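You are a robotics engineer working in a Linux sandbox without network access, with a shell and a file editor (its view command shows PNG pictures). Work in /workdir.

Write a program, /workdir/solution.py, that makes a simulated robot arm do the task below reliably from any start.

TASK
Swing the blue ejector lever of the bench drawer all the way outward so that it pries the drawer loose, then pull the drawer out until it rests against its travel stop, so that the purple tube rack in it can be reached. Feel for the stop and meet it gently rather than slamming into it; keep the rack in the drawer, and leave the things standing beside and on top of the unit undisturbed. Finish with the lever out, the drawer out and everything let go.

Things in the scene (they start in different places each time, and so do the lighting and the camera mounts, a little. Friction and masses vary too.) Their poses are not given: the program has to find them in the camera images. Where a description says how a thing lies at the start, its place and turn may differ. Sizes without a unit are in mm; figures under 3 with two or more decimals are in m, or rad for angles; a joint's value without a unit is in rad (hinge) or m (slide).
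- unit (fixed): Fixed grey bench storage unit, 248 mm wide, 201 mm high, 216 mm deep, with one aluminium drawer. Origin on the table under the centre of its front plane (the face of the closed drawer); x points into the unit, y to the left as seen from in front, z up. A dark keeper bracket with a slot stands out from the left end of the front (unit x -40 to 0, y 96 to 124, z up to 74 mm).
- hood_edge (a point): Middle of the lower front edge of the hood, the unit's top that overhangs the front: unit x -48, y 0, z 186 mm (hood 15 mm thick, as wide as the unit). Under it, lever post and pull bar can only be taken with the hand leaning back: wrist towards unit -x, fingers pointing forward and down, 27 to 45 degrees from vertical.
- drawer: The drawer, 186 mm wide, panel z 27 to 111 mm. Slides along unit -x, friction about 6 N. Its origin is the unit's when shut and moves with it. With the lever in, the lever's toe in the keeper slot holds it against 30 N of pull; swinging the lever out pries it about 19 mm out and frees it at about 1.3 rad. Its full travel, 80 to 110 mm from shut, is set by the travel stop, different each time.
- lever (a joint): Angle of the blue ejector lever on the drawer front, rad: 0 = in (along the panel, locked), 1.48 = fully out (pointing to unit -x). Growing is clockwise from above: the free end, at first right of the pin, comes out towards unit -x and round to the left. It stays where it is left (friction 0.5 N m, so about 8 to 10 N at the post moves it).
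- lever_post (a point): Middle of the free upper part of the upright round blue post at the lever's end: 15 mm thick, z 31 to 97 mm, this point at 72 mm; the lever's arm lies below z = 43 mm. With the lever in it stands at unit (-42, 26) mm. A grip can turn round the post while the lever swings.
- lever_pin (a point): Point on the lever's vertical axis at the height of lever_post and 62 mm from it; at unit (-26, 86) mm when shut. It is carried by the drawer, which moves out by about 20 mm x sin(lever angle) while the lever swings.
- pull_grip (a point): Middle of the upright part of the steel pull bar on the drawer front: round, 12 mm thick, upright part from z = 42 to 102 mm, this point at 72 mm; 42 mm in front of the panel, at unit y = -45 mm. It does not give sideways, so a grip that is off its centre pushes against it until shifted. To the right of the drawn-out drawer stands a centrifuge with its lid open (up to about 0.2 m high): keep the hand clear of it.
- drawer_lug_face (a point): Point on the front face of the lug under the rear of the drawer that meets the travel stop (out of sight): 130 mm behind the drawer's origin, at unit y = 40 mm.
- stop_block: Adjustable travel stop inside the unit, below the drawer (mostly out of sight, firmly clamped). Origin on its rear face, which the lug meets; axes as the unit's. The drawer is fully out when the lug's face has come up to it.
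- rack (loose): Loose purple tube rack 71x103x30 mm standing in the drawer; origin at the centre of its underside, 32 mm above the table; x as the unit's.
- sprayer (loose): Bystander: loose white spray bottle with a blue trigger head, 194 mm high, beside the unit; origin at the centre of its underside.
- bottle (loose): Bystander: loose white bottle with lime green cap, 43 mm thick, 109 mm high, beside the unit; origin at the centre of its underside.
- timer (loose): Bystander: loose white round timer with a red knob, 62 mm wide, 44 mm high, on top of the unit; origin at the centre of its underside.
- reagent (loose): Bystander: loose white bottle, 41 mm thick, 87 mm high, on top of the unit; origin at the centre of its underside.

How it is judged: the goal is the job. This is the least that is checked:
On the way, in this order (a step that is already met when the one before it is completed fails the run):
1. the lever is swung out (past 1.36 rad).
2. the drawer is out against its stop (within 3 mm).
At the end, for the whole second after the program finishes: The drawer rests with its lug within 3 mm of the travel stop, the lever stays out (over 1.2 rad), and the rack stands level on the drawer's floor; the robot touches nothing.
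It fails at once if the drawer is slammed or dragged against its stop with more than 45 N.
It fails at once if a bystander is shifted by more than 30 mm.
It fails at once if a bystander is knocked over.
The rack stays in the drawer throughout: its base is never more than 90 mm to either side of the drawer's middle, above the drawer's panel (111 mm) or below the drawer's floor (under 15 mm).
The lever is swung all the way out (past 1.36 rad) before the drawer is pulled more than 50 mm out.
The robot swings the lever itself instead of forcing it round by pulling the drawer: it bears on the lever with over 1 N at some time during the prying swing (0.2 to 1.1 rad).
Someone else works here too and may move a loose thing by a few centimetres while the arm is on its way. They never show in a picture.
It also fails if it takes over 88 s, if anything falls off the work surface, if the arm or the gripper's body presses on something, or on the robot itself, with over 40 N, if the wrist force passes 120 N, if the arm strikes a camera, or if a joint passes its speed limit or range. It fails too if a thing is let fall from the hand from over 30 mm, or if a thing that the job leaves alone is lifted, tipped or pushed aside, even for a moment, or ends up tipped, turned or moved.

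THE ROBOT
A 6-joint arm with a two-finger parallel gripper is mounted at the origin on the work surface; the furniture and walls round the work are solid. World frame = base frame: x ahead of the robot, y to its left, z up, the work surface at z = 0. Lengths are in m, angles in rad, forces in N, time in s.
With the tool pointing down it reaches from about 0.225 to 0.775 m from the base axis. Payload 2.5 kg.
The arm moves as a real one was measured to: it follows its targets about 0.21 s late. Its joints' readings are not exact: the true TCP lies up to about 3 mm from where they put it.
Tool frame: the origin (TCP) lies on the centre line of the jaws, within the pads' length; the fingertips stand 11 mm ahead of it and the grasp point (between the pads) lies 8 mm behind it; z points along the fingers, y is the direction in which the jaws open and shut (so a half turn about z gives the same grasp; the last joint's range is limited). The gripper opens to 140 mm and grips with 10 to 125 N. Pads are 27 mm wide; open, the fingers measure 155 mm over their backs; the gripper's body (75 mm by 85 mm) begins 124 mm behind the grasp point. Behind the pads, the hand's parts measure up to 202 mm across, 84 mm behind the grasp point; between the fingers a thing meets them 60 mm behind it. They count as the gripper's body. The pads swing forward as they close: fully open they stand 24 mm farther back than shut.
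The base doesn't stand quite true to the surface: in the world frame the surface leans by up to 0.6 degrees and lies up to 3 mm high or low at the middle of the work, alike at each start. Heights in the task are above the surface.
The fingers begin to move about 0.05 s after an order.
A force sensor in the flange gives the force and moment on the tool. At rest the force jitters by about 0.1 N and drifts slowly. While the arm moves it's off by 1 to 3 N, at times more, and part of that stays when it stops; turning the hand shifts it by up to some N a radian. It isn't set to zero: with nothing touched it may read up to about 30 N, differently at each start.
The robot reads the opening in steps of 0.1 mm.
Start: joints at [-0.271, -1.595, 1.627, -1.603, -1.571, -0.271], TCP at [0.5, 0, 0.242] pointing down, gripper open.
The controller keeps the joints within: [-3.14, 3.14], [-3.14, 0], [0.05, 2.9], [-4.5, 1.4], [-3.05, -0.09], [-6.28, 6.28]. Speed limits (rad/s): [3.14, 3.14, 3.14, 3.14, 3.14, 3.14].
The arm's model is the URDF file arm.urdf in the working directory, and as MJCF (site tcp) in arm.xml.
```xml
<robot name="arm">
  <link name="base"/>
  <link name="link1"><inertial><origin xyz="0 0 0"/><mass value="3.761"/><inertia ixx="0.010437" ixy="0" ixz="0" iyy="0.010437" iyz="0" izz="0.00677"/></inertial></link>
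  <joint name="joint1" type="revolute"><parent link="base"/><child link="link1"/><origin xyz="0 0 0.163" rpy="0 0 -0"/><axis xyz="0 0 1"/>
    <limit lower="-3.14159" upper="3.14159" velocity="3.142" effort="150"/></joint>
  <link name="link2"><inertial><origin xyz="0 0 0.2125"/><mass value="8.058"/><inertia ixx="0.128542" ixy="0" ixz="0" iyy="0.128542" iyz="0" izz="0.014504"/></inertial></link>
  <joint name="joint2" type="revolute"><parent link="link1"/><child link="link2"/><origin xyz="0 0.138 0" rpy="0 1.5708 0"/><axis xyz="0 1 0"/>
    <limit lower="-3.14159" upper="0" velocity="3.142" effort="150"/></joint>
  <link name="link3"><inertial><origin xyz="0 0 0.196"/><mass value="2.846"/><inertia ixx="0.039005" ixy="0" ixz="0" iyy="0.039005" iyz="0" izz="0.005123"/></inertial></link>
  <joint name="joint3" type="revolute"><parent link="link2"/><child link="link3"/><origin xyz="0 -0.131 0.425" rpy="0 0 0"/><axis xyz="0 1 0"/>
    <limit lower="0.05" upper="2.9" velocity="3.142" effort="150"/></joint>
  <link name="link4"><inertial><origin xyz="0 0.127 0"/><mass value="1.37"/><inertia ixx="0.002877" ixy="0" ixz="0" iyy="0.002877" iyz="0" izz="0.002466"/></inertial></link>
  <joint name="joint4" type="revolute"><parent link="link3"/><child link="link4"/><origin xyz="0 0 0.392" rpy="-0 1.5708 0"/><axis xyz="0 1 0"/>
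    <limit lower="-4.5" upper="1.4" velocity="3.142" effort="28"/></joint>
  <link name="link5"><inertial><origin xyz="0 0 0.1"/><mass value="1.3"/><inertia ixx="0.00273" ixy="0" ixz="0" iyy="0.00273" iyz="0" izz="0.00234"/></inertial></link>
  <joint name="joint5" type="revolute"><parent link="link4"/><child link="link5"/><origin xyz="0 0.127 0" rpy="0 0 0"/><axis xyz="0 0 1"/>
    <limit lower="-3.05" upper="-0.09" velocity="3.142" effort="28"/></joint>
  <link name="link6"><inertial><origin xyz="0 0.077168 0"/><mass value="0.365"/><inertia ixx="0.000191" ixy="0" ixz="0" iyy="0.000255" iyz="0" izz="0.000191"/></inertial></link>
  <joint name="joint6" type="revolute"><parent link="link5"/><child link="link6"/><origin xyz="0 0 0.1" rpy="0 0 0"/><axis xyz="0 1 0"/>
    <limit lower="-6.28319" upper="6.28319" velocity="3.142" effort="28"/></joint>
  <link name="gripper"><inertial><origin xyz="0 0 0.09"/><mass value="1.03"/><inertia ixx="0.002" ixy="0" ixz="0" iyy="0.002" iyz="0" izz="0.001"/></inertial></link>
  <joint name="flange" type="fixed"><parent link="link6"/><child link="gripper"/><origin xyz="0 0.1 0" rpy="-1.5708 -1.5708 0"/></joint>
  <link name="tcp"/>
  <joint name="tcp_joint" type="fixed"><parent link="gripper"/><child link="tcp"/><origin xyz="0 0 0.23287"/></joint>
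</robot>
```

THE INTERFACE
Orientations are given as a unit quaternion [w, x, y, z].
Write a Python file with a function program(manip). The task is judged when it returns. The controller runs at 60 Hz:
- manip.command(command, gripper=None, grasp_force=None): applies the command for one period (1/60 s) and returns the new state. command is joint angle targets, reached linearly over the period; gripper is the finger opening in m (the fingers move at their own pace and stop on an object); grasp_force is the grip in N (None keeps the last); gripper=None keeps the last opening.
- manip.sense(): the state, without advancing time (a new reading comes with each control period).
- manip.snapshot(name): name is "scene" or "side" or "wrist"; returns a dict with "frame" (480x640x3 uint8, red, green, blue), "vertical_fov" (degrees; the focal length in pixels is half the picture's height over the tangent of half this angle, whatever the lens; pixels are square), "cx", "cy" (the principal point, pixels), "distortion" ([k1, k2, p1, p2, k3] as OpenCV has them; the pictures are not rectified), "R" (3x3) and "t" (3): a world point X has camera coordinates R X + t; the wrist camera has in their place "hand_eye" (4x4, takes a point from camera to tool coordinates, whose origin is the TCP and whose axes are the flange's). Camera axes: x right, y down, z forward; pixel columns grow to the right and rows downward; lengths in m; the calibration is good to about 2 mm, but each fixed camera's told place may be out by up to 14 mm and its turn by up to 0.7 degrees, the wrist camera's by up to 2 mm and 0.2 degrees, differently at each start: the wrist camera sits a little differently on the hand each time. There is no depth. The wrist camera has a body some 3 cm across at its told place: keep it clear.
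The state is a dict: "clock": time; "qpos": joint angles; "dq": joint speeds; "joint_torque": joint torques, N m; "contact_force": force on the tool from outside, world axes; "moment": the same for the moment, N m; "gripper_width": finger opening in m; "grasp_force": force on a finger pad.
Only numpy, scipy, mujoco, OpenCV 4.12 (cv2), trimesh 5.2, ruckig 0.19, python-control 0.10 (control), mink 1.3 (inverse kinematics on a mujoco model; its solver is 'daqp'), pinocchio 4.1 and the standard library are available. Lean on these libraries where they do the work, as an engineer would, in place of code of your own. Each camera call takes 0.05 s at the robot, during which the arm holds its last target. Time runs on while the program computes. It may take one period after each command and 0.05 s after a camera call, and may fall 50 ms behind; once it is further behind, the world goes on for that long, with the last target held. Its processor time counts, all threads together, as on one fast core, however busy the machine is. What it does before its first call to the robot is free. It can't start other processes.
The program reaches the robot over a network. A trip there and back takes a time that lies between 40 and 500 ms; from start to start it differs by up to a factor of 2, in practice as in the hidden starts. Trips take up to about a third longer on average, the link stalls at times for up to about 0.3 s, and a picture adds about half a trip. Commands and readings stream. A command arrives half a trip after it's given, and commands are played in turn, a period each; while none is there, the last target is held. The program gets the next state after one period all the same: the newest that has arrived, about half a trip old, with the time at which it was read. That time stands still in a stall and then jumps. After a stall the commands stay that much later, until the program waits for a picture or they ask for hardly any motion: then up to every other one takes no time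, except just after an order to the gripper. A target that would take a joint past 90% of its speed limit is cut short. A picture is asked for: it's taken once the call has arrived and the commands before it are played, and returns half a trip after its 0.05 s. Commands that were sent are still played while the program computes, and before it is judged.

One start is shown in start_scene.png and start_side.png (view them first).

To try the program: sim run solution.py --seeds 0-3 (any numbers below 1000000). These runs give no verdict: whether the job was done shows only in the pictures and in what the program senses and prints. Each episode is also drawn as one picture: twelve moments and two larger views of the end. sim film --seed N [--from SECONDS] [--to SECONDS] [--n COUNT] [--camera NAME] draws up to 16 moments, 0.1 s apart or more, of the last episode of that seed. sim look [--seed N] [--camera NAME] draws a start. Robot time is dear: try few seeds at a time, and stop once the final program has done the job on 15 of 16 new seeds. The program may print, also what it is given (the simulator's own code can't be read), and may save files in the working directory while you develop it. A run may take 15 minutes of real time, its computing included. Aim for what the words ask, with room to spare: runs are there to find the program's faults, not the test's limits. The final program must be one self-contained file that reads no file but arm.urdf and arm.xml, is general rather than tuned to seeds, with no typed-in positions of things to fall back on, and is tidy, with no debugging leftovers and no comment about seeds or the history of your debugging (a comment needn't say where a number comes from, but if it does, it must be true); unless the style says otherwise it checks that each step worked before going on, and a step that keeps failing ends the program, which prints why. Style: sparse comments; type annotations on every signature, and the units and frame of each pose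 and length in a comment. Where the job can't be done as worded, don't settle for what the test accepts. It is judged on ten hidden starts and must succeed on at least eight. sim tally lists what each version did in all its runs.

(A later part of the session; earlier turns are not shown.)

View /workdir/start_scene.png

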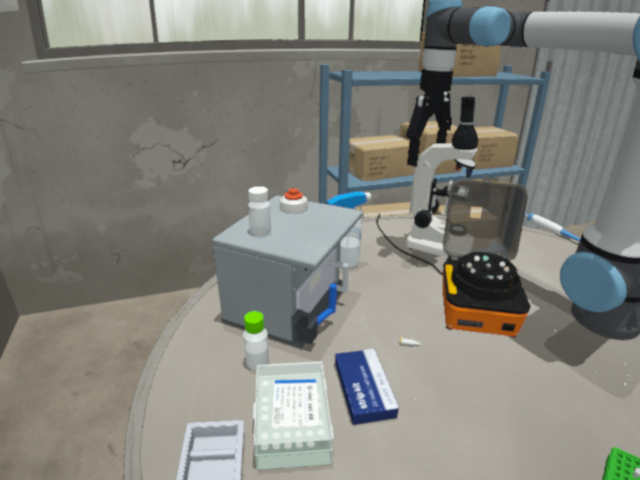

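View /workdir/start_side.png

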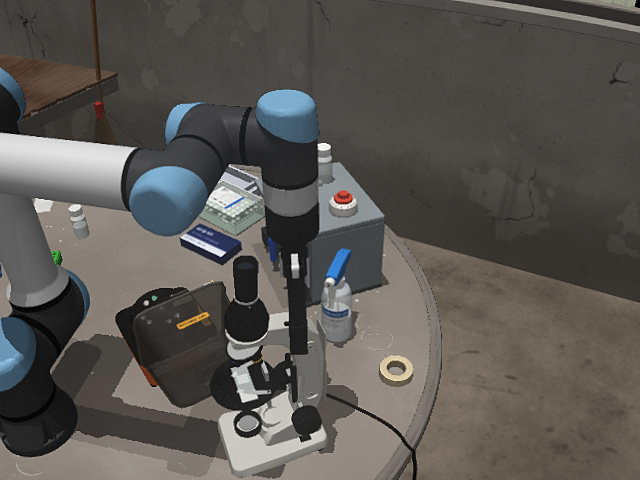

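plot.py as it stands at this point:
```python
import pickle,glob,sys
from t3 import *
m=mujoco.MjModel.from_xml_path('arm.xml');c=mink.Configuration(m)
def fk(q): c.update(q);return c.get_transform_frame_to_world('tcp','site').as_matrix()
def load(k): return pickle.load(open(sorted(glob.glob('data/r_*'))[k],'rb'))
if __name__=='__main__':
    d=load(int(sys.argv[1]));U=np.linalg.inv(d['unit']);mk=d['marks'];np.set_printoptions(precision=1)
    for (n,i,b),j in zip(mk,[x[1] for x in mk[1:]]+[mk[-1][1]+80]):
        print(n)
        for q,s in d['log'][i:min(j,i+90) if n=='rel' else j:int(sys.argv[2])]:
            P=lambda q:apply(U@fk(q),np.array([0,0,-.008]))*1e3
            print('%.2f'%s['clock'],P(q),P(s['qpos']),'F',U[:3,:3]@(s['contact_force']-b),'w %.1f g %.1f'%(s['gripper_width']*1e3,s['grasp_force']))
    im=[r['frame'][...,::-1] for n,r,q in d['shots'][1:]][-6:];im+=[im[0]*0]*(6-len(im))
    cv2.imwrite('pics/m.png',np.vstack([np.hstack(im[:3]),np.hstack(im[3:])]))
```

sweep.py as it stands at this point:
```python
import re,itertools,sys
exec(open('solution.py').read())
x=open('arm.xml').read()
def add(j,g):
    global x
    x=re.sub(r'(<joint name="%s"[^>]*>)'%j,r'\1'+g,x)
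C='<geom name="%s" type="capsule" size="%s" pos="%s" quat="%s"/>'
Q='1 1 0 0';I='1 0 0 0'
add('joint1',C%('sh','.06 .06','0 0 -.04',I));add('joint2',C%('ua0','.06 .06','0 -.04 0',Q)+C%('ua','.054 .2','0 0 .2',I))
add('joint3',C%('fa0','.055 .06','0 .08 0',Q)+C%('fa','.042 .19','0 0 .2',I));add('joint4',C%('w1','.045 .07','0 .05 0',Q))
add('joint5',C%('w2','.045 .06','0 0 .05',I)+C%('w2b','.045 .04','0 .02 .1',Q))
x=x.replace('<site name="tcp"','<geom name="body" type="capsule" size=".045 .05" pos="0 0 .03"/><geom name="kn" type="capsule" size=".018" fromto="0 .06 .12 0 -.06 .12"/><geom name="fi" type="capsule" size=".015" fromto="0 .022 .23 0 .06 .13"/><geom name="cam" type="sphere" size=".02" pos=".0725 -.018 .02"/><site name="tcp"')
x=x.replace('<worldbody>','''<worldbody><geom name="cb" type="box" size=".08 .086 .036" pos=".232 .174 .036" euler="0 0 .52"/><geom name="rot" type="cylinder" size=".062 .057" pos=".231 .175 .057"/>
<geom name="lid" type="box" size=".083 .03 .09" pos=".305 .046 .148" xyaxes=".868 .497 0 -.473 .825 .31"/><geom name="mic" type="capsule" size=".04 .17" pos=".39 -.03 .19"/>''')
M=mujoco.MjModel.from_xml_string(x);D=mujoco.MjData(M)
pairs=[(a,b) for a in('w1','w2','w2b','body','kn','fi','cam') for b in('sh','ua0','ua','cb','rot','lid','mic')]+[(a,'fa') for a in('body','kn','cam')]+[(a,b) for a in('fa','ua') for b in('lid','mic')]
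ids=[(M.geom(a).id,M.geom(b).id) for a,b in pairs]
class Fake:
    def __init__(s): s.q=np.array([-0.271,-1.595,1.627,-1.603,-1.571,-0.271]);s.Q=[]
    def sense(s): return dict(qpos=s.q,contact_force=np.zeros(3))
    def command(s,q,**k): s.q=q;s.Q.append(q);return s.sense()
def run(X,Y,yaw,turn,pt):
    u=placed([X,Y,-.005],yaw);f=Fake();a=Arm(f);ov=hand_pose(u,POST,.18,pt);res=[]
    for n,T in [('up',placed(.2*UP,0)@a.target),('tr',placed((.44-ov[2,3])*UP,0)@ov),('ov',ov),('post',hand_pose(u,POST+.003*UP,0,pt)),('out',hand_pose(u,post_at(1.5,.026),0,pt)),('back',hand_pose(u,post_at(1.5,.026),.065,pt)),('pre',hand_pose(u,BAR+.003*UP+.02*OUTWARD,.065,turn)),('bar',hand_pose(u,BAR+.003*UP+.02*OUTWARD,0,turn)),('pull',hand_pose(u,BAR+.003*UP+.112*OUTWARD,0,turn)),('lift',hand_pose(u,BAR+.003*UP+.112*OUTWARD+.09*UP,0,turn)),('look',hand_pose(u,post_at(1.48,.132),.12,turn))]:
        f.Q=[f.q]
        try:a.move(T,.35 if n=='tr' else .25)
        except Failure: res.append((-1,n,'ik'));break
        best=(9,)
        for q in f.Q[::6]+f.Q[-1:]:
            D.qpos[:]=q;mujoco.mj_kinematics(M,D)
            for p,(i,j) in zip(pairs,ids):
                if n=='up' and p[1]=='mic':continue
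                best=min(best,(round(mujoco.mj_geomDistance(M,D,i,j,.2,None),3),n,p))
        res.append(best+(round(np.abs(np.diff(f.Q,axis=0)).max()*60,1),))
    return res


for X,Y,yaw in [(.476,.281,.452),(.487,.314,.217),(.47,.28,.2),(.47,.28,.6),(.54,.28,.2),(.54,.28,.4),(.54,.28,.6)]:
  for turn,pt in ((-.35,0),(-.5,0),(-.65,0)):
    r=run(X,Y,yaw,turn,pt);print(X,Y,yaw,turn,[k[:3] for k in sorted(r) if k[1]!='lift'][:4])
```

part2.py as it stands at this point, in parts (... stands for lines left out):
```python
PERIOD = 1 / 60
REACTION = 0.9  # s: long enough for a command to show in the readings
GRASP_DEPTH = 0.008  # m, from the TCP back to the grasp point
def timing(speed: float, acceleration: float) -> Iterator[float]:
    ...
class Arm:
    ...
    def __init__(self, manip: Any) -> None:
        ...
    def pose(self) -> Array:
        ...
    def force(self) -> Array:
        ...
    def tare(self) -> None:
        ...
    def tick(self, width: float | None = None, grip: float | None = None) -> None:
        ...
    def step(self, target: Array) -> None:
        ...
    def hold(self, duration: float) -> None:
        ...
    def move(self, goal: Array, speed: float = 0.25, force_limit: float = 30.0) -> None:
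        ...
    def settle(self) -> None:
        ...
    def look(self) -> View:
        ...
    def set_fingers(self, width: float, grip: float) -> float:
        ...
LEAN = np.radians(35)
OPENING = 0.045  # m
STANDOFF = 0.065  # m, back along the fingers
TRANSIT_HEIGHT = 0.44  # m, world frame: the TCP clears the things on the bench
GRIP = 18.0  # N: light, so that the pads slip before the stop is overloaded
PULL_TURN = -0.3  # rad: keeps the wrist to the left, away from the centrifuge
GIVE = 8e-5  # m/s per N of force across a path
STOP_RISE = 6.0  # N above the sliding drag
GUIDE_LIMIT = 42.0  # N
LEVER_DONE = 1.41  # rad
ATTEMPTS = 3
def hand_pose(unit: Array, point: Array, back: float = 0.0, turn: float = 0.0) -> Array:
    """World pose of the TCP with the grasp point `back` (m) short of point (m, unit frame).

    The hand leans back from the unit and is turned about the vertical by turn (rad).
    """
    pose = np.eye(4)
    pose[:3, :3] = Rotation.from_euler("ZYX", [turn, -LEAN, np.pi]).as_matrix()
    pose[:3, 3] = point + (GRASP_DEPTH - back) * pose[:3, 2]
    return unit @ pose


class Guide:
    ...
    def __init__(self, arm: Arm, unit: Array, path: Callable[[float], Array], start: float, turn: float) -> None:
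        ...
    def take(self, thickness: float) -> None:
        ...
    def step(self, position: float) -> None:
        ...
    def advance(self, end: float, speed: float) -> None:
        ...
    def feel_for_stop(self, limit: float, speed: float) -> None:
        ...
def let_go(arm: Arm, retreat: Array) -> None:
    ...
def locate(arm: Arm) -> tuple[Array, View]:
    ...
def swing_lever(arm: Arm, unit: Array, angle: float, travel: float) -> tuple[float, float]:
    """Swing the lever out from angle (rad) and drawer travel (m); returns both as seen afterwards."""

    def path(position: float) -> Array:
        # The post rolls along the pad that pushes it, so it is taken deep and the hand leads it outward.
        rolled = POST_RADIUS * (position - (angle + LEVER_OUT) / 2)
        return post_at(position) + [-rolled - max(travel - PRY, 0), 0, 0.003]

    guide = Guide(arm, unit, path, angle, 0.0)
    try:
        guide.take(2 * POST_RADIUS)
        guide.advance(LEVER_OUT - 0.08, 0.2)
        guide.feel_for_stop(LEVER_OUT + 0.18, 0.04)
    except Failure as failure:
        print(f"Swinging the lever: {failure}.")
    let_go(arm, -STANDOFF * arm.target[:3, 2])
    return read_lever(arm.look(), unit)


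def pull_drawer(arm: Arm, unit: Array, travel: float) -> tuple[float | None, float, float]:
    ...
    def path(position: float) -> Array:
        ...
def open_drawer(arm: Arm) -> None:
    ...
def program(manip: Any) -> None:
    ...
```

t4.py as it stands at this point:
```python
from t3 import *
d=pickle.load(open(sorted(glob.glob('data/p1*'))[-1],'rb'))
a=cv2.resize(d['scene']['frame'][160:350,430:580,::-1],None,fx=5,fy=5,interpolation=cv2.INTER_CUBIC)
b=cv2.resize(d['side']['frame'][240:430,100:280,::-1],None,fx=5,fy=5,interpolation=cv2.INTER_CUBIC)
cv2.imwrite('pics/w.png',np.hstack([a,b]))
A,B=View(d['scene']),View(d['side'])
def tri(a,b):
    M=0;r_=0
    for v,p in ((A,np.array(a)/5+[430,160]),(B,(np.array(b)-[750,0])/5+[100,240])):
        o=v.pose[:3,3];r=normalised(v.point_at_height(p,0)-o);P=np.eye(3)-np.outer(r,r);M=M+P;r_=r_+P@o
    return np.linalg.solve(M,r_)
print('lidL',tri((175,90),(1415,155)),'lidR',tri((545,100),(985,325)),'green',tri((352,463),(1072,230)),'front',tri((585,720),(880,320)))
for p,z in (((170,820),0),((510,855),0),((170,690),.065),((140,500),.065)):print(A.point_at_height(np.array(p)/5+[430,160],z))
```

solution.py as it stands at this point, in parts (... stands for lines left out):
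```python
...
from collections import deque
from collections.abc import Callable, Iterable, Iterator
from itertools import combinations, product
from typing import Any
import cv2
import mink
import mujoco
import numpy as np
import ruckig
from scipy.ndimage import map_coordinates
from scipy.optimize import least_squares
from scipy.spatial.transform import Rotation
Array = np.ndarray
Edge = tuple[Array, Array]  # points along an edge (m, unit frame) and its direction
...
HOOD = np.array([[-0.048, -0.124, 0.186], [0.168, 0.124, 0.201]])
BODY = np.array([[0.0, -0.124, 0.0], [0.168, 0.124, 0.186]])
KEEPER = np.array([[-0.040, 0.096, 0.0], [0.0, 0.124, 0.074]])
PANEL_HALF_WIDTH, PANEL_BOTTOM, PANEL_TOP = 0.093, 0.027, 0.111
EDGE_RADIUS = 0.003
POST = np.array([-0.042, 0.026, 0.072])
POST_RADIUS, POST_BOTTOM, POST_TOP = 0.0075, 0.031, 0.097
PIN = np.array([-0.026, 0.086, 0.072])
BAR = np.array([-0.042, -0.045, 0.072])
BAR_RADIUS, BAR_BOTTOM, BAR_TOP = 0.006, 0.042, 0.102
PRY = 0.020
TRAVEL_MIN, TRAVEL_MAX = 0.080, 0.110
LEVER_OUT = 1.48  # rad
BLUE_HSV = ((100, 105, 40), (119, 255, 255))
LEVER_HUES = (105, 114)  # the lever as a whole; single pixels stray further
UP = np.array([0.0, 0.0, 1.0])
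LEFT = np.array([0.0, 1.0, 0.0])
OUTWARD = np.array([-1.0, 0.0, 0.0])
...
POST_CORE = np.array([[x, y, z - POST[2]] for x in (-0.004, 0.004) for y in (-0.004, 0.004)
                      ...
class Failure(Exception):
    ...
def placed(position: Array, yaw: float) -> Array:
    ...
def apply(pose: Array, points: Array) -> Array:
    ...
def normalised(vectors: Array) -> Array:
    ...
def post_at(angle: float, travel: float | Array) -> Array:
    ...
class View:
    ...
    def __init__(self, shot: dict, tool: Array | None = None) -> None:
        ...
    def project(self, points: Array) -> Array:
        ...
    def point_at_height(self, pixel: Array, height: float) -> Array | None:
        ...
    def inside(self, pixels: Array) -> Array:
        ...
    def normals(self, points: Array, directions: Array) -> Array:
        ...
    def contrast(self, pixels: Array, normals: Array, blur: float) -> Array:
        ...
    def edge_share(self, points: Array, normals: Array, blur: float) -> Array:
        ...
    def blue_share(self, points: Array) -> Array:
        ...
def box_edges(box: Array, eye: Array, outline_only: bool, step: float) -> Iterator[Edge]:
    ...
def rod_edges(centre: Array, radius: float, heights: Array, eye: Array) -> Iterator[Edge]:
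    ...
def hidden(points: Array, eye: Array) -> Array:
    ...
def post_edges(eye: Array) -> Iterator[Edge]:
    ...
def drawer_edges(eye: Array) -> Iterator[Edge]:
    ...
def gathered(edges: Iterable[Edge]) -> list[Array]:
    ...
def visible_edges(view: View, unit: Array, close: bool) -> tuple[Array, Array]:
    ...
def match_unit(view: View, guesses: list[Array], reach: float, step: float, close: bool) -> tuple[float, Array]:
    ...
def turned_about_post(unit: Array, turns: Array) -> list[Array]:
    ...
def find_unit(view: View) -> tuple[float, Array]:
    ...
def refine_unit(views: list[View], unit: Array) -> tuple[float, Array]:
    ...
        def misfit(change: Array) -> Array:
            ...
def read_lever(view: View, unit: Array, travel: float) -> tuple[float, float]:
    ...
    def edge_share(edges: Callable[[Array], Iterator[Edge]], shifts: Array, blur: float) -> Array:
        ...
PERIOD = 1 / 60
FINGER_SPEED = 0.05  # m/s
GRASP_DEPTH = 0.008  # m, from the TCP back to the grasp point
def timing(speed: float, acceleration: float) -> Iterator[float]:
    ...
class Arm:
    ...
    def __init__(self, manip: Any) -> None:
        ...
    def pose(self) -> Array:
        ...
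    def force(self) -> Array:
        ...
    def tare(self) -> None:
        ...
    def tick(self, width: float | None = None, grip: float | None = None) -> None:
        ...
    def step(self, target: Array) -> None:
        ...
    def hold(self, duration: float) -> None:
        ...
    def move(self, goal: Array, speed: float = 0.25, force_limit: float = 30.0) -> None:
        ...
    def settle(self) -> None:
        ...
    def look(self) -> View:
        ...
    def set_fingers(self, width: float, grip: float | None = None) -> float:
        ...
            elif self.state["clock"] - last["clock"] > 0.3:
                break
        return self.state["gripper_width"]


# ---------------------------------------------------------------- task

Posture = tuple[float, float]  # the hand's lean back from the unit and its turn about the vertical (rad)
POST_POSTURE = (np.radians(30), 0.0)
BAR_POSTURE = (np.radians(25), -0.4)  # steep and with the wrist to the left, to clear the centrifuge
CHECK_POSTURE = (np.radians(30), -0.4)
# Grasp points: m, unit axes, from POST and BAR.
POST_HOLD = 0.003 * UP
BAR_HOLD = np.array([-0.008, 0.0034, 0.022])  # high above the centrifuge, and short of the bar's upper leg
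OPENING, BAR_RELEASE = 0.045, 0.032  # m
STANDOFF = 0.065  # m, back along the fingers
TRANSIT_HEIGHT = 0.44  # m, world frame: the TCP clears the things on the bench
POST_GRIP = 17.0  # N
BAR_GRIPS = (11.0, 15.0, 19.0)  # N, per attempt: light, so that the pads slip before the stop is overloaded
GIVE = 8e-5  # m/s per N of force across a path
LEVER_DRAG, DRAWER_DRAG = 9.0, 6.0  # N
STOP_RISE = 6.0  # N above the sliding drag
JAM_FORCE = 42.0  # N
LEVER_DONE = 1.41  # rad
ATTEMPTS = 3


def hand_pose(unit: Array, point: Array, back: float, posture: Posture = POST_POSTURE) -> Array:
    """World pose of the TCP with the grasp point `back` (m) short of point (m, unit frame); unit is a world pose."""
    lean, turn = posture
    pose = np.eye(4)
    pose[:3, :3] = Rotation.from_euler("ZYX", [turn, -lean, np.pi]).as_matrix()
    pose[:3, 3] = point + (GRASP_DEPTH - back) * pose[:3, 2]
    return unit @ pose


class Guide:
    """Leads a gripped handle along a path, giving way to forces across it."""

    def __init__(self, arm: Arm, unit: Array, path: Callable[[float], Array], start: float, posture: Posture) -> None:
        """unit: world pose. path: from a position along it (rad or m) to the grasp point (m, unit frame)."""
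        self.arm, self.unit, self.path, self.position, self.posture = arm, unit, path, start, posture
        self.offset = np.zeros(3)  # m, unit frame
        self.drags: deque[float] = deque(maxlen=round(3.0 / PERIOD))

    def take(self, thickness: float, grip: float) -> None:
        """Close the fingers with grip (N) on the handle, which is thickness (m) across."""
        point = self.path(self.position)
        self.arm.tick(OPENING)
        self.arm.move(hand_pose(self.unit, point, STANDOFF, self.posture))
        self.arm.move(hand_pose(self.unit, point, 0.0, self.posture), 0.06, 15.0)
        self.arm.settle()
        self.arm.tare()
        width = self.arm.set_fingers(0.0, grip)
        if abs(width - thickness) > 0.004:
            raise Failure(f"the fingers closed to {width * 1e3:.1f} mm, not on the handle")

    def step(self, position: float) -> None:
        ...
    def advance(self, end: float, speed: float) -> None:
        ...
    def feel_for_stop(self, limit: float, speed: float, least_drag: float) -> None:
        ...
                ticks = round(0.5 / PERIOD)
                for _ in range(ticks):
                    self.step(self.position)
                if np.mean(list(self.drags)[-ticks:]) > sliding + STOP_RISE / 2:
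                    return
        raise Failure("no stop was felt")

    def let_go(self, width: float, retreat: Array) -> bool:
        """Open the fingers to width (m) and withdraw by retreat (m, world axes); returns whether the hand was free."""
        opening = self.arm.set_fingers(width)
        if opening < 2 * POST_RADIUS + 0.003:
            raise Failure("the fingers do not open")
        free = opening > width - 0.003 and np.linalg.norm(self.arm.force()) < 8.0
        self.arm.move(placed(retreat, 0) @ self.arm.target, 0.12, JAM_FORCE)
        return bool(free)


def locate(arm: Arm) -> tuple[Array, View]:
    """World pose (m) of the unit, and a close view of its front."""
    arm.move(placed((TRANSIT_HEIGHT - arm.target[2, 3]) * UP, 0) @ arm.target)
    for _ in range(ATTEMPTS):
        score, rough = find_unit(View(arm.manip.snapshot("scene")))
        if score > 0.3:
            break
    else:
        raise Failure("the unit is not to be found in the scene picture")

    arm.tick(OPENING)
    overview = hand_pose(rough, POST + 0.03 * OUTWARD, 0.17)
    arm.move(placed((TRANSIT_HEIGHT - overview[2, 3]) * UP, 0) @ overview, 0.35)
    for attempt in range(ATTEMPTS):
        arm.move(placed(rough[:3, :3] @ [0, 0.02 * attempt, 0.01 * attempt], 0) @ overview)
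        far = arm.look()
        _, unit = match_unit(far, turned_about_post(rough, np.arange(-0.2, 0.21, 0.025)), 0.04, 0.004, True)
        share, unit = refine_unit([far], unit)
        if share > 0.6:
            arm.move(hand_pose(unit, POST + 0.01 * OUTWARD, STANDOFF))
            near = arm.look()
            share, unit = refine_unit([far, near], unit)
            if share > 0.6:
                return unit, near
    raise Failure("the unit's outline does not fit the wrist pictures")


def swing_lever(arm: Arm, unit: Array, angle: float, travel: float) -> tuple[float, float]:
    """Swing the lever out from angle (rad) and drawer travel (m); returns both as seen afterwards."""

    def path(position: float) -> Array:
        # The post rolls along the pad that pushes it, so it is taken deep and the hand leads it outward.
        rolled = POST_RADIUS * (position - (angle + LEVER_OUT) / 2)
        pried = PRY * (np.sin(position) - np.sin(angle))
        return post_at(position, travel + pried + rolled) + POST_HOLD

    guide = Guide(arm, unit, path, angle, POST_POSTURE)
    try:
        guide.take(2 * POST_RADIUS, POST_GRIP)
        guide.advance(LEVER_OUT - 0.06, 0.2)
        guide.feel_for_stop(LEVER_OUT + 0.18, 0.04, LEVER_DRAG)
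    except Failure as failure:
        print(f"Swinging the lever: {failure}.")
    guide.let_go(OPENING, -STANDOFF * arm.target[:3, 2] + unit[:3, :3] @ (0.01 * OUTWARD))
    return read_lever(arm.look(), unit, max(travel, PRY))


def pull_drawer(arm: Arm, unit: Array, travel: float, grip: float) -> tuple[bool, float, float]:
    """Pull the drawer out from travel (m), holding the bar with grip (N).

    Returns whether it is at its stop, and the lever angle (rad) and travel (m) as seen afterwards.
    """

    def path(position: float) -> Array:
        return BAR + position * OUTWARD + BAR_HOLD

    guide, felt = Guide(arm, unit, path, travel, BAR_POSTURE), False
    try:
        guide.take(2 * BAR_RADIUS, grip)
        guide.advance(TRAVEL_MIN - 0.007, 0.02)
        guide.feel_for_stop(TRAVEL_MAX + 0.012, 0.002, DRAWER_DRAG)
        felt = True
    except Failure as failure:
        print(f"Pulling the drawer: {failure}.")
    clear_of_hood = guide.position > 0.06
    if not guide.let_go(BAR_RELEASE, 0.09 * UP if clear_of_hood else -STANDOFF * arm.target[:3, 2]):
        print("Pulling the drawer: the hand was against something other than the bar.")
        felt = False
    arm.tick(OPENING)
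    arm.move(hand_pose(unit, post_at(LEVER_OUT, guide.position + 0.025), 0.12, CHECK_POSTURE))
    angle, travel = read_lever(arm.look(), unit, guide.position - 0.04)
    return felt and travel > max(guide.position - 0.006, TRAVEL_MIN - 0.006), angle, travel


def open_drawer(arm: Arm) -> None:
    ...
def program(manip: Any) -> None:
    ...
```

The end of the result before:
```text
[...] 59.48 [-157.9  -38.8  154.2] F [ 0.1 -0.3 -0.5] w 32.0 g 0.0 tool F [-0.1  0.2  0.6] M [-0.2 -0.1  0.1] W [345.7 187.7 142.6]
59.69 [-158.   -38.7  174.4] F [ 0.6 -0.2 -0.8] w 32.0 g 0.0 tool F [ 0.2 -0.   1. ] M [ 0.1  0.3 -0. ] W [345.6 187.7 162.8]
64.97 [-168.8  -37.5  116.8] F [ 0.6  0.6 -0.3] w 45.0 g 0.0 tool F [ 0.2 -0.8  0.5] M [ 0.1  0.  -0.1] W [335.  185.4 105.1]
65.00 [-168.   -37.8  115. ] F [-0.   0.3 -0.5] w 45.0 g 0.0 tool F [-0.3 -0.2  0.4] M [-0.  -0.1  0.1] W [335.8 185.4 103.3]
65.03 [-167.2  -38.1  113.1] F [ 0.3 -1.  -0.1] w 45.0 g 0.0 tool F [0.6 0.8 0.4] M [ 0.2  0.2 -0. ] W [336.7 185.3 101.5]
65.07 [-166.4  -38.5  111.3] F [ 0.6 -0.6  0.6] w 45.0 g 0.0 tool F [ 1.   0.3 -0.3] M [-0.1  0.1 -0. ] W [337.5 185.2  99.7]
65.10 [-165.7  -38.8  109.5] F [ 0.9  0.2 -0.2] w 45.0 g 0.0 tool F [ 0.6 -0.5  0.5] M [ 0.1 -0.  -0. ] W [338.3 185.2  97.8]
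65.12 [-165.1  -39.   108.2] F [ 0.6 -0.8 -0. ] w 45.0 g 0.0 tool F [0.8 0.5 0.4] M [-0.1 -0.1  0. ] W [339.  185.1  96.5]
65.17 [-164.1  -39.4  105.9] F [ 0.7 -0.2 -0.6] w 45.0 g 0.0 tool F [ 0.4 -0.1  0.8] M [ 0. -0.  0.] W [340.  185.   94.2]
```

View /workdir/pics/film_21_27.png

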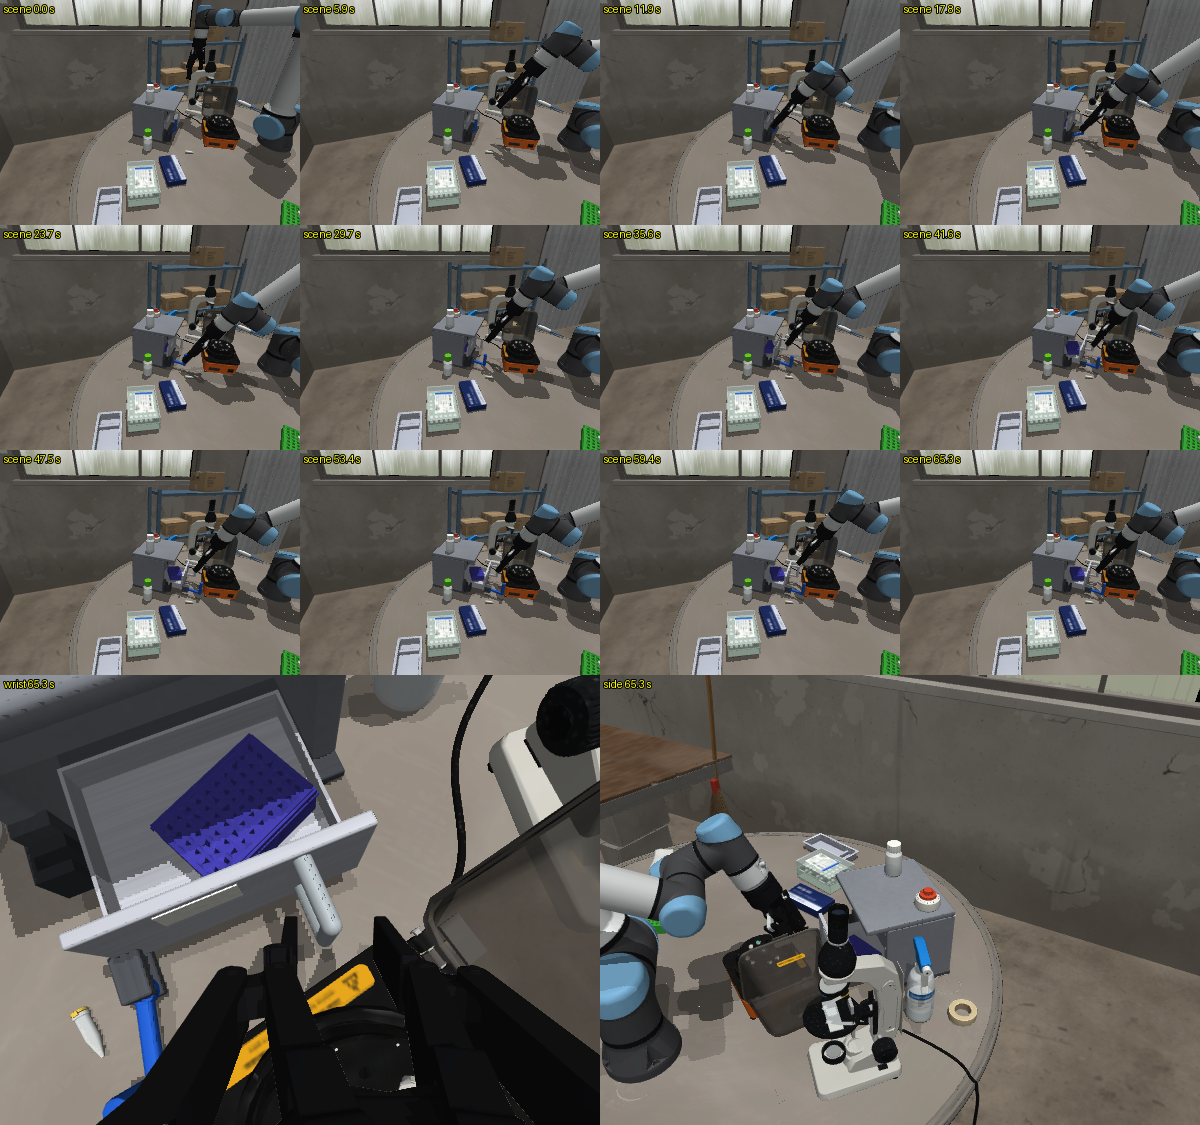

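```bash
cd /workdir; cat > sweep3.py <<'E'
s=open('sweep.py').read();s=s[:s.index("def run(")]
tips=''.join('<geom name="t%d" type="capsule" size=".001" fromto="%f %f .243 %f %f .19"/>'%(i,a,b,a,b*1.25) for i,(a,b) in enumerate([(.0135,.024),(-.0135,.024),(.0135,-.024),(-.0135,-.024)]))
s=s.replace('<geom name="kn" type="capsule" size=".018" fromto="0 .06 .12 0 -.06 .12"/><geom name="fi" type="capsule" size=".015" fromto="0 .022 .23 0 .06 .13"/>','<geom name="kn" type="capsule" size=".02" fromto="0 .052 .09 0 -.052 .09"/><geom name="fi" type="capsule" size=".016" fromto="0 .043 .163 0 .056 .09"/>'+tips)
s=s.replace("'kn','fi','cam') for b in('sh'","'kn','fi','t0','t1','t2','t3','cam') for b in('sh'")
exec(s)
def hp(u,p,le,turn,roll,back=0):
    T=np.eye(4);T[:3,:3]=Rotation.from_euler('ZXYX',[turn,-roll,-np.radians(le),np.pi][:0] or [0,0,0]).as_matrix() if 0 else (Rotation.from_euler('ZXY',[turn,-roll,-np.radians(le)])*Rotation.from_euler('X',np.pi)).as_matrix();T[:3,3]=p+(.008-back)*T[:3,2];return u@T
def dist(X,Y,yaw,trav,le,turn,roll,p):
    u=placed([X,Y,-.005],yaw);f=Fake();a=Arm(f);best=(999,'')
    a.move(hp(u,BAR,le,turn,roll,.2),1.)
    for t in np.linspace(.02,trav,4):
        a.move(hp(u,np.array(p)+t*OUTWARD,le,turn,roll),1.)
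        D.qpos[:]=f.q;mujoco.mj_kinematics(M,D)
        for pp,(i,j) in zip(pairs,ids): best=min(best,(round(1e3*mujoco.mj_geomDistance(M,D,i,j,.2,None)),'-'.join(pp)))
    return '%3d %-9s'%best
opts=[(25,-.4,0,(-.05,-.0416,.094)),(30,0,0,(-.03,-.045,.107)),(30,0,.25,(-.03,-.044,.107)),(30,0,.4,(-.03,-.043,.107)),(25,0,.4,(-.028,-.043,.107)),(30,0,.55,(-.03,-.042,.107))]
print('s100',*[dist(.4595,.3253,.2216,.111,*o) for o in opts]);print('s27 ',*[dist(.4793,.2756,.329,.108,*o) for o in opts])
for c in [(x,y,w) for x,y in ((.45,.33),(.48,.275),(.5,.3),(.53,.33),(.52,.44)) for w in (.15,.3,.45,.6)]: print(c,*[dist(*c,.11,*o) for o in opts])
for le,turn,roll,p in opts:
    T=hp(np.eye(4),np.array(p)+.018*OUTWARD,le,turn,roll)
    pts=np.array([[x,y*w,-.008-b] for b,x,w in [(b,.0135,.075) for b in np.arange(.06,.15,.005)]+[(b,.02,.045) for b in np.arange(.06,.15,.005)]+[(b,.0375,.0425) for b in np.arange(.124,.22,.005)] for y in(-1,1)]+[[.088,-.034,-.213]])
    q=apply(T,pts);print(le,turn,roll,'hood %.0f'%(1e3*np.linalg.norm(np.maximum(np.maximum(HOOD[0]-q,q-HOOD[1]),0),axis=1).min()),'tip corners',(apply(T,np.array([[.0135,0,.011],[-.0135,0,.011]]))*1e3+[18,0,0]).round().tolist(),'z',T[:3,2].round(2))
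E
python sweep3.py
```

```text
s100   4 t1-cb      28 t1-rot     33 t1-rot     36 t1-rot     38 t1-cb      39 t1-rot   
s27    1 t1-cb      12 fi-lid     29 fi-lid     33 t1-lid     33 t1-lid     34 t1-lid   
(0.45, 0.33, 0.15)  -1 t1-cb      24 t1-rot     30 t1-cb      32 t1-cb      32 t1-cb      35 t1-cb    
(0.45, 0.33, 0.3)   0 t1-cb      26 t1-rot     30 t1-rot     32 t1-rot     36 t1-cb      34 t3-cb    
(0.45, 0.33, 0.45)   5 t1-cb      37 t1-cb      37 t3-cb      35 t3-cb      37 t3-cb      33 t3-cb    
(0.45, 0.33, 0.6)  14 t1-cb      28 fi-lid     36 t3-rot     36 t3-rot     40 t3-cb      35 t3-cb    
(0.48, 0.275, 0.15)  -1 t1-cb      27 t1-cb      29 t1-cb      31 t1-cb      31 t1-cb      34 t1-cb    
(0.48, 0.275, 0.3)  -1 t1-cb      16 fi-lid     32 t1-cb      33 t1-lid     33 t1-lid     32 t3-cb    
(0.48, 0.275, 0.45)   4 t1-cb      -8 fi-lid      9 fi-lid     20 fi-lid     23 fi-lid     26 t1-lid   
(0.48, 0.275, 0.6) -23 fi-lid    -29 fi-lid     -7 fi-lid      3 fi-lid     10 fi-lid     12 fi-lid   
(0.5, 0.3, 0.15)  23 fi-rot     50 fi-rot     55 t1-cb      57 t1-cb      58 t1-cb      53 body-fa  
(0.5, 0.3, 0.3)  26 t1-cb      34 fi-lid     52 fi-lid     61 t1-cb      62 t1-cb      57 body-fa  
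(0.5, 0.3, 0.45)  17 fi-lid     10 fi-lid     34 fi-lid     44 fi-lid     49 fi-lid     53 body-rot 
(0.5, 0.3, 0.6)  -4 fi-lid     -6 kn-lid     16 kn-lid     30 fi-lid     39 fi-lid     35 w1-lid   
(0.53, 0.33, 0.15)  53 fi-rot     55 w1-lid     70 body-fa    61 body-fa    63 body-fa    53 body-fa  
(0.53, 0.33, 0.3)  60 fi-rot     47 w1-lid     62 w1-lid     67 body-fa    67 body-fa    57 body-fa  
(0.53, 0.33, 0.45)  47 fi-lid     30 w1-mic     46 w1-lid     54 w1-lid     70 w1-lid     63 body-fa  
(0.53, 0.33, 0.6)  25 fi-lid     12 w1-mic     35 w1-lid     33 w1-lid     51 w1-lid     40 w1-lid   
(0.52, 0.44, 0.15)  73 body-fa    80 body-fa    66 body-fa    58 body-fa    61 body-fa    52 body-fa  
(0.52, 0.44, 0.3)  77 body-fa    84 w1-lid     71 body-fa    61 body-fa    63 body-fa    53 body-fa  
(0.52, 0.44, 0.45)  82 body-fa    67 w1-lid     77 body-fa    67 body-fa    67 body-fa    57 body-fa  
(0.52, 0.44, 0.6)  84 w1-lid     55 w1-lid     76 w1-lid     74 body-fa    73 body-fa    64 body-fa  
25 -0.4 0 hood 15 tip corners [[-31.0, -49.0, 82.0], [-54.0, -40.0, 71.0]] z [ 0.39 -0.16 -0.91]
30 0 0 hood 20 tip corners [[-9.0, -45.0, 97.0], [-32.0, -45.0, 84.0]] z [ 0.5  -0.   -0.87]
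30 0 0.25 hood 15 tip corners [[-9.0, -46.0, 98.0], [-32.0, -50.0, 85.0]] z [ 0.5  -0.21 -0.84]
30 0 0.4 hood 13 tip corners [[-9.0, -47.0, 98.0], [-32.0, -52.0, 86.0]] z [ 0.5  -0.34 -0.8 ]
25 0 0.4 hood 6 tip corners [[-8.0, -47.0, 96.0], [-32.0, -52.0, 86.0]] z [ 0.42 -0.35 -0.83]
30 0 0.55 hood 13 tip corners [[-9.0, -47.0, 99.0], [-32.0, -54.0, 87.0]] z [ 0.5  -0.45 -0.74]
```

```bash
cd /workdir; python - <<'E'
s=open('solution.py').read()
def rep(a,b):
    global s
    assert s.count(a)==1,a
    s=s.replace(a,b)
i=s.index("Posture = tuple");j=s.index("OPENING, BAR_RELEASE")
s=s[:i]+'''LEAN = np.radians(31)
BAR_ROLL = 0.3  # rad: puts the wrist to the left, away from the centrifuge
# Grasp points: m, unit axes, from POST and BAR. The bar is held by its upper leg, above the centrifuge's body.
POST_HOLD = 0.003 * UP
BAR_HOLD = np.array([0.013, 0.002, 0.037])
'''+s[j:]
rep("back: float, posture: Posture = POST_POSTURE) -> Array:","back: float, roll: float = 0.0) -> Array:")
rep('''    """World pose of the TCP with the grasp point `back` (m) short of point (m, unit frame); unit is a world pose."""
    lean, turn = posture
''','''    """World pose of the TCP with the grasp point `back` (m) short of point (m, unit frame).

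    unit is the unit's world pose. The hand leans back from it and is rolled to the left by roll (rad).
    """
''')
rep('"ZYX", [turn, -lean, np.pi]','"XYX", [-roll, -LEAN, np.pi]')
rep("start: float, posture: Posture) -> None:","start: float, roll: float) -> None:")
rep("self.posture = arm, unit, path, start, posture","self.roll = arm, unit, path, start, roll")
s=s.replace("self.posture)","self.roll)")
rep("angle, POST_POSTURE)","angle, 0.0)");rep("travel, BAR_POSTURE)","travel, BAR_ROLL)");rep("0.12, CHECK_POSTURE)","0.12, BAR_ROLL)")
i=s.index("    def let_go");j=s.index("\n\ndef locate")
s=s[:i]+'''    def let_go(self, width: float) -> None:
        """Open the fingers to width (m) and withdraw along them."""
        opening = self.arm.set_fingers(width)
        if opening < 2 * POST_RADIUS + 0.002:
            raise Failure("the fingers do not open")
        blocked = opening < width - 0.003 or np.linalg.norm(self.arm.force()) > 10.0
        self.arm.move(self.arm.target @ placed([0, 0, -RETREAT], 0), 0.12, JAM_FORCE)
        if blocked:
            raise Failure("the open hand was against something, so what it felt may not have been the stop")
'''+s[j:]
rep("STANDOFF = 0.065  # m, back along the fingers","STANDOFF, RETREAT = 0.065, 0.085  # m, back along the fingers")
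rep("guide.let_go(OPENING, -STANDOFF * arm.target[:3, 2] + unit[:3, :3] @ (0.01 * OUTWARD))","guide.let_go(OPENING)")
i=s.index("    clear_of_hood");j=s.index("    arm.tick(OPENING)\n    arm.move(hand_pose(unit, post_at")
s=s[:i]+"    guide.let_go(BAR_RELEASE)\n"+s[j:]
open('solution.py','w').write(s)
E
cat > t10.py <<'E'
from plot import *
ims=[]
for k in (-3,-1):
    d=load(k);W=[(r,View(r,fk(q))) for n,r,q in d['shots'] if n=='wrist'];u=d['unit']
    for i,t in ((1,0),(2,.019)):
        im=cv2.resize(W[i][0]['frame'][...,::-1],None,fx=4,fy=4,interpolation=cv2.INTER_CUBIC)
        P=W[i][1].project(apply(u,np.array([[x-t,-.045,.102] for x in np.linspace(-.042,0,8)])))
        for x in P: cv2.circle(im,tuple(np.round(x*4+1.5).astype(int)),3,(0,0,255),-1)
        c=(P.mean(0)*4).astype(int);ims.append(im[c[1]-200:c[1]+300,c[0]-250:c[0]+150])
cv2.imwrite('pics/w.png',np.hstack([cv2.resize(i,(400,500)) for i in ims]))
E
python t10.py
cat > sweep4.py <<'E'
s=open('sweep3.py').read();exec(s[:s.index("def hp(")])
for X,Y,yaw in [(x,y,w) for x,y in ((.45,.33),(.48,.275),(.5,.3),(.53,.33),(.52,.44)) for w in (.15,.3,.45,.6)]:
    u=placed([X,Y,-.005],yaw);f=Fake();a=Arm(f);ov=hand_pose(u,POST+.03*OUTWARD,.17);res=[];B=BAR+BAR_HOLD;R=BAR_ROLL
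    for n,T in [('up',placed(.2*UP,0)@a.target),('tr',placed((.44-ov[2,3])*UP,0)@ov),('ov',ov),('post',hand_pose(u,POST+POST_HOLD,0)),('out',hand_pose(u,post_at(1.5,.026)+POST_HOLD,0)),('back',hand_pose(u,post_at(1.5,.026),.085)),('pre',hand_pose(u,B+.02*OUTWARD,.065,R)),('bar',hand_pose(u,B+.02*OUTWARD,0,R)),('pull',hand_pose(u,B+.112*OUTWARD,0,R)),('ret',hand_pose(u,B+.112*OUTWARD,.085,R)),('look',hand_pose(u,post_at(1.48,.137),.12,R))]:
        f.Q=[f.q];a.move(T,.35 if n=='tr' else .25);best=(999,)
        for q in f.Q[::6]+f.Q[-1:]:
            D.qpos[:]=q;mujoco.mj_kinematics(M,D)
            for p,(i,j) in zip(pairs,ids):
                if n in('up','tr') and p[1]=='mic' and D.site_xpos[0,2]<.4:continue
                best=min(best,(round(1e3*mujoco.mj_geomDistance(M,D,i,j,.2,None)),n,'-'.join(p)))
        res.append(best+(round(float(np.abs(np.diff(f.Q,axis=0)).max()*60),1),))
    print(X,Y,yaw,[r[:3] for r in sorted(res)[:3]],max(r[-1] for r in res))
E
python sweep4.py
```

View /workdir/pics/w.png

```text
0.45 0.33 0.15 [(31, 'pull', 't1-cb'), (31, 'ret', 't1-cb'), (51, 'look', 't1-rot')] 1.2
0.45 0.33 0.3 [(31, 'pull', 't1-rot'), (31, 'ret', 't1-rot'), (45, 'look', 't1-rot')] 1.0
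0.45 0.33 0.45 [(35, 'ret', 't3-rot'), (36, 'pull', 't3-cb'), (38, 'look', 't3-rot')] 1.1
0.45 0.33 0.6 [(28, 'look', 't3-rot'), (31, 'ret', 't3-rot'), (33, 'out', 'w1-lid')] 1.3
0.48 0.275 0.15 [(30, 'pull', 't1-cb'), (30, 'ret', 't1-cb'), (43, 'look', 't1-rot')] 1.0
0.48 0.275 0.3 [(31, 'out', 'w1-lid'), (31, 'post', 'w1-lid'), (32, 'look', 't3-rot')] 1.1
0.48 0.275 0.45 [(13, 'pull', 'fi-lid'), (13, 'ret', 'fi-lid'), (20, 'out', 'w1-lid')] 1.3
0.48 0.275 0.6 [(-4, 'pull', 'fi-lid'), (-4, 'ret', 'fi-lid'), (15, 'out', 'w1-lid')] 1.5
0.5 0.3 0.15 [(53, 'out', 'w1-lid'), (53, 'post', 'w1-lid'), (56, 'look', 't1-rot')] 1.0
0.5 0.3 0.3 [(36, 'out', 'w1-lid'), (36, 'post', 'w1-lid'), (46, 'look', 't1-rot')] 0.9
0.5 0.3 0.45 [(22, 'out', 'w1-lid'), (22, 'post', 'w1-lid'), (35, 'look', 't3-rot')] 1.1
0.5 0.3 0.6 [(15, 'out', 'w1-lid'), (15, 'post', 'w1-lid'), (21, 'pull', 'fi-lid')] 1.2
0.53 0.33 0.15 [(59, 'look', 'body-fa'), (61, 'out', 'w1-lid'), (61, 'post', 'w1-lid')] 1.0
0.53 0.33 0.3 [(41, 'out', 'w1-lid'), (41, 'post', 'w1-lid'), (61, 'look', 'body-fa')] 0.9
0.53 0.33 0.45 [(25, 'out', 'w1-lid'), (25, 'post', 'w1-lid'), (46, 'bar', 'w1-lid')] 0.9
0.53 0.33 0.6 [(16, 'out', 'w1-lid'), (16, 'post', 'w1-lid'), (32, 'bar', 'w1-lid')] 1.0
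0.52 0.44 0.15 [(59, 'look', 'body-fa'), (61, 'ret', 'body-fa'), (62, 'up', 't1-mic')] 1.0
0.52 0.44 0.3 [(60, 'look', 'body-fa'), (62, 'up', 't1-mic'), (65, 'ret', 'body-fa')] 1.0
0.52 0.44 0.45 [(62, 'look', 'body-fa'), (62, 'up', 't1-mic'), (71, 'ret', 'body-fa')] 0.9
0.52 0.44 0.6 [(62, 'up', 't1-mic'), (66, 'look', 'body-fa'), (66, 'out', 'w1-lid')] 0.8
```

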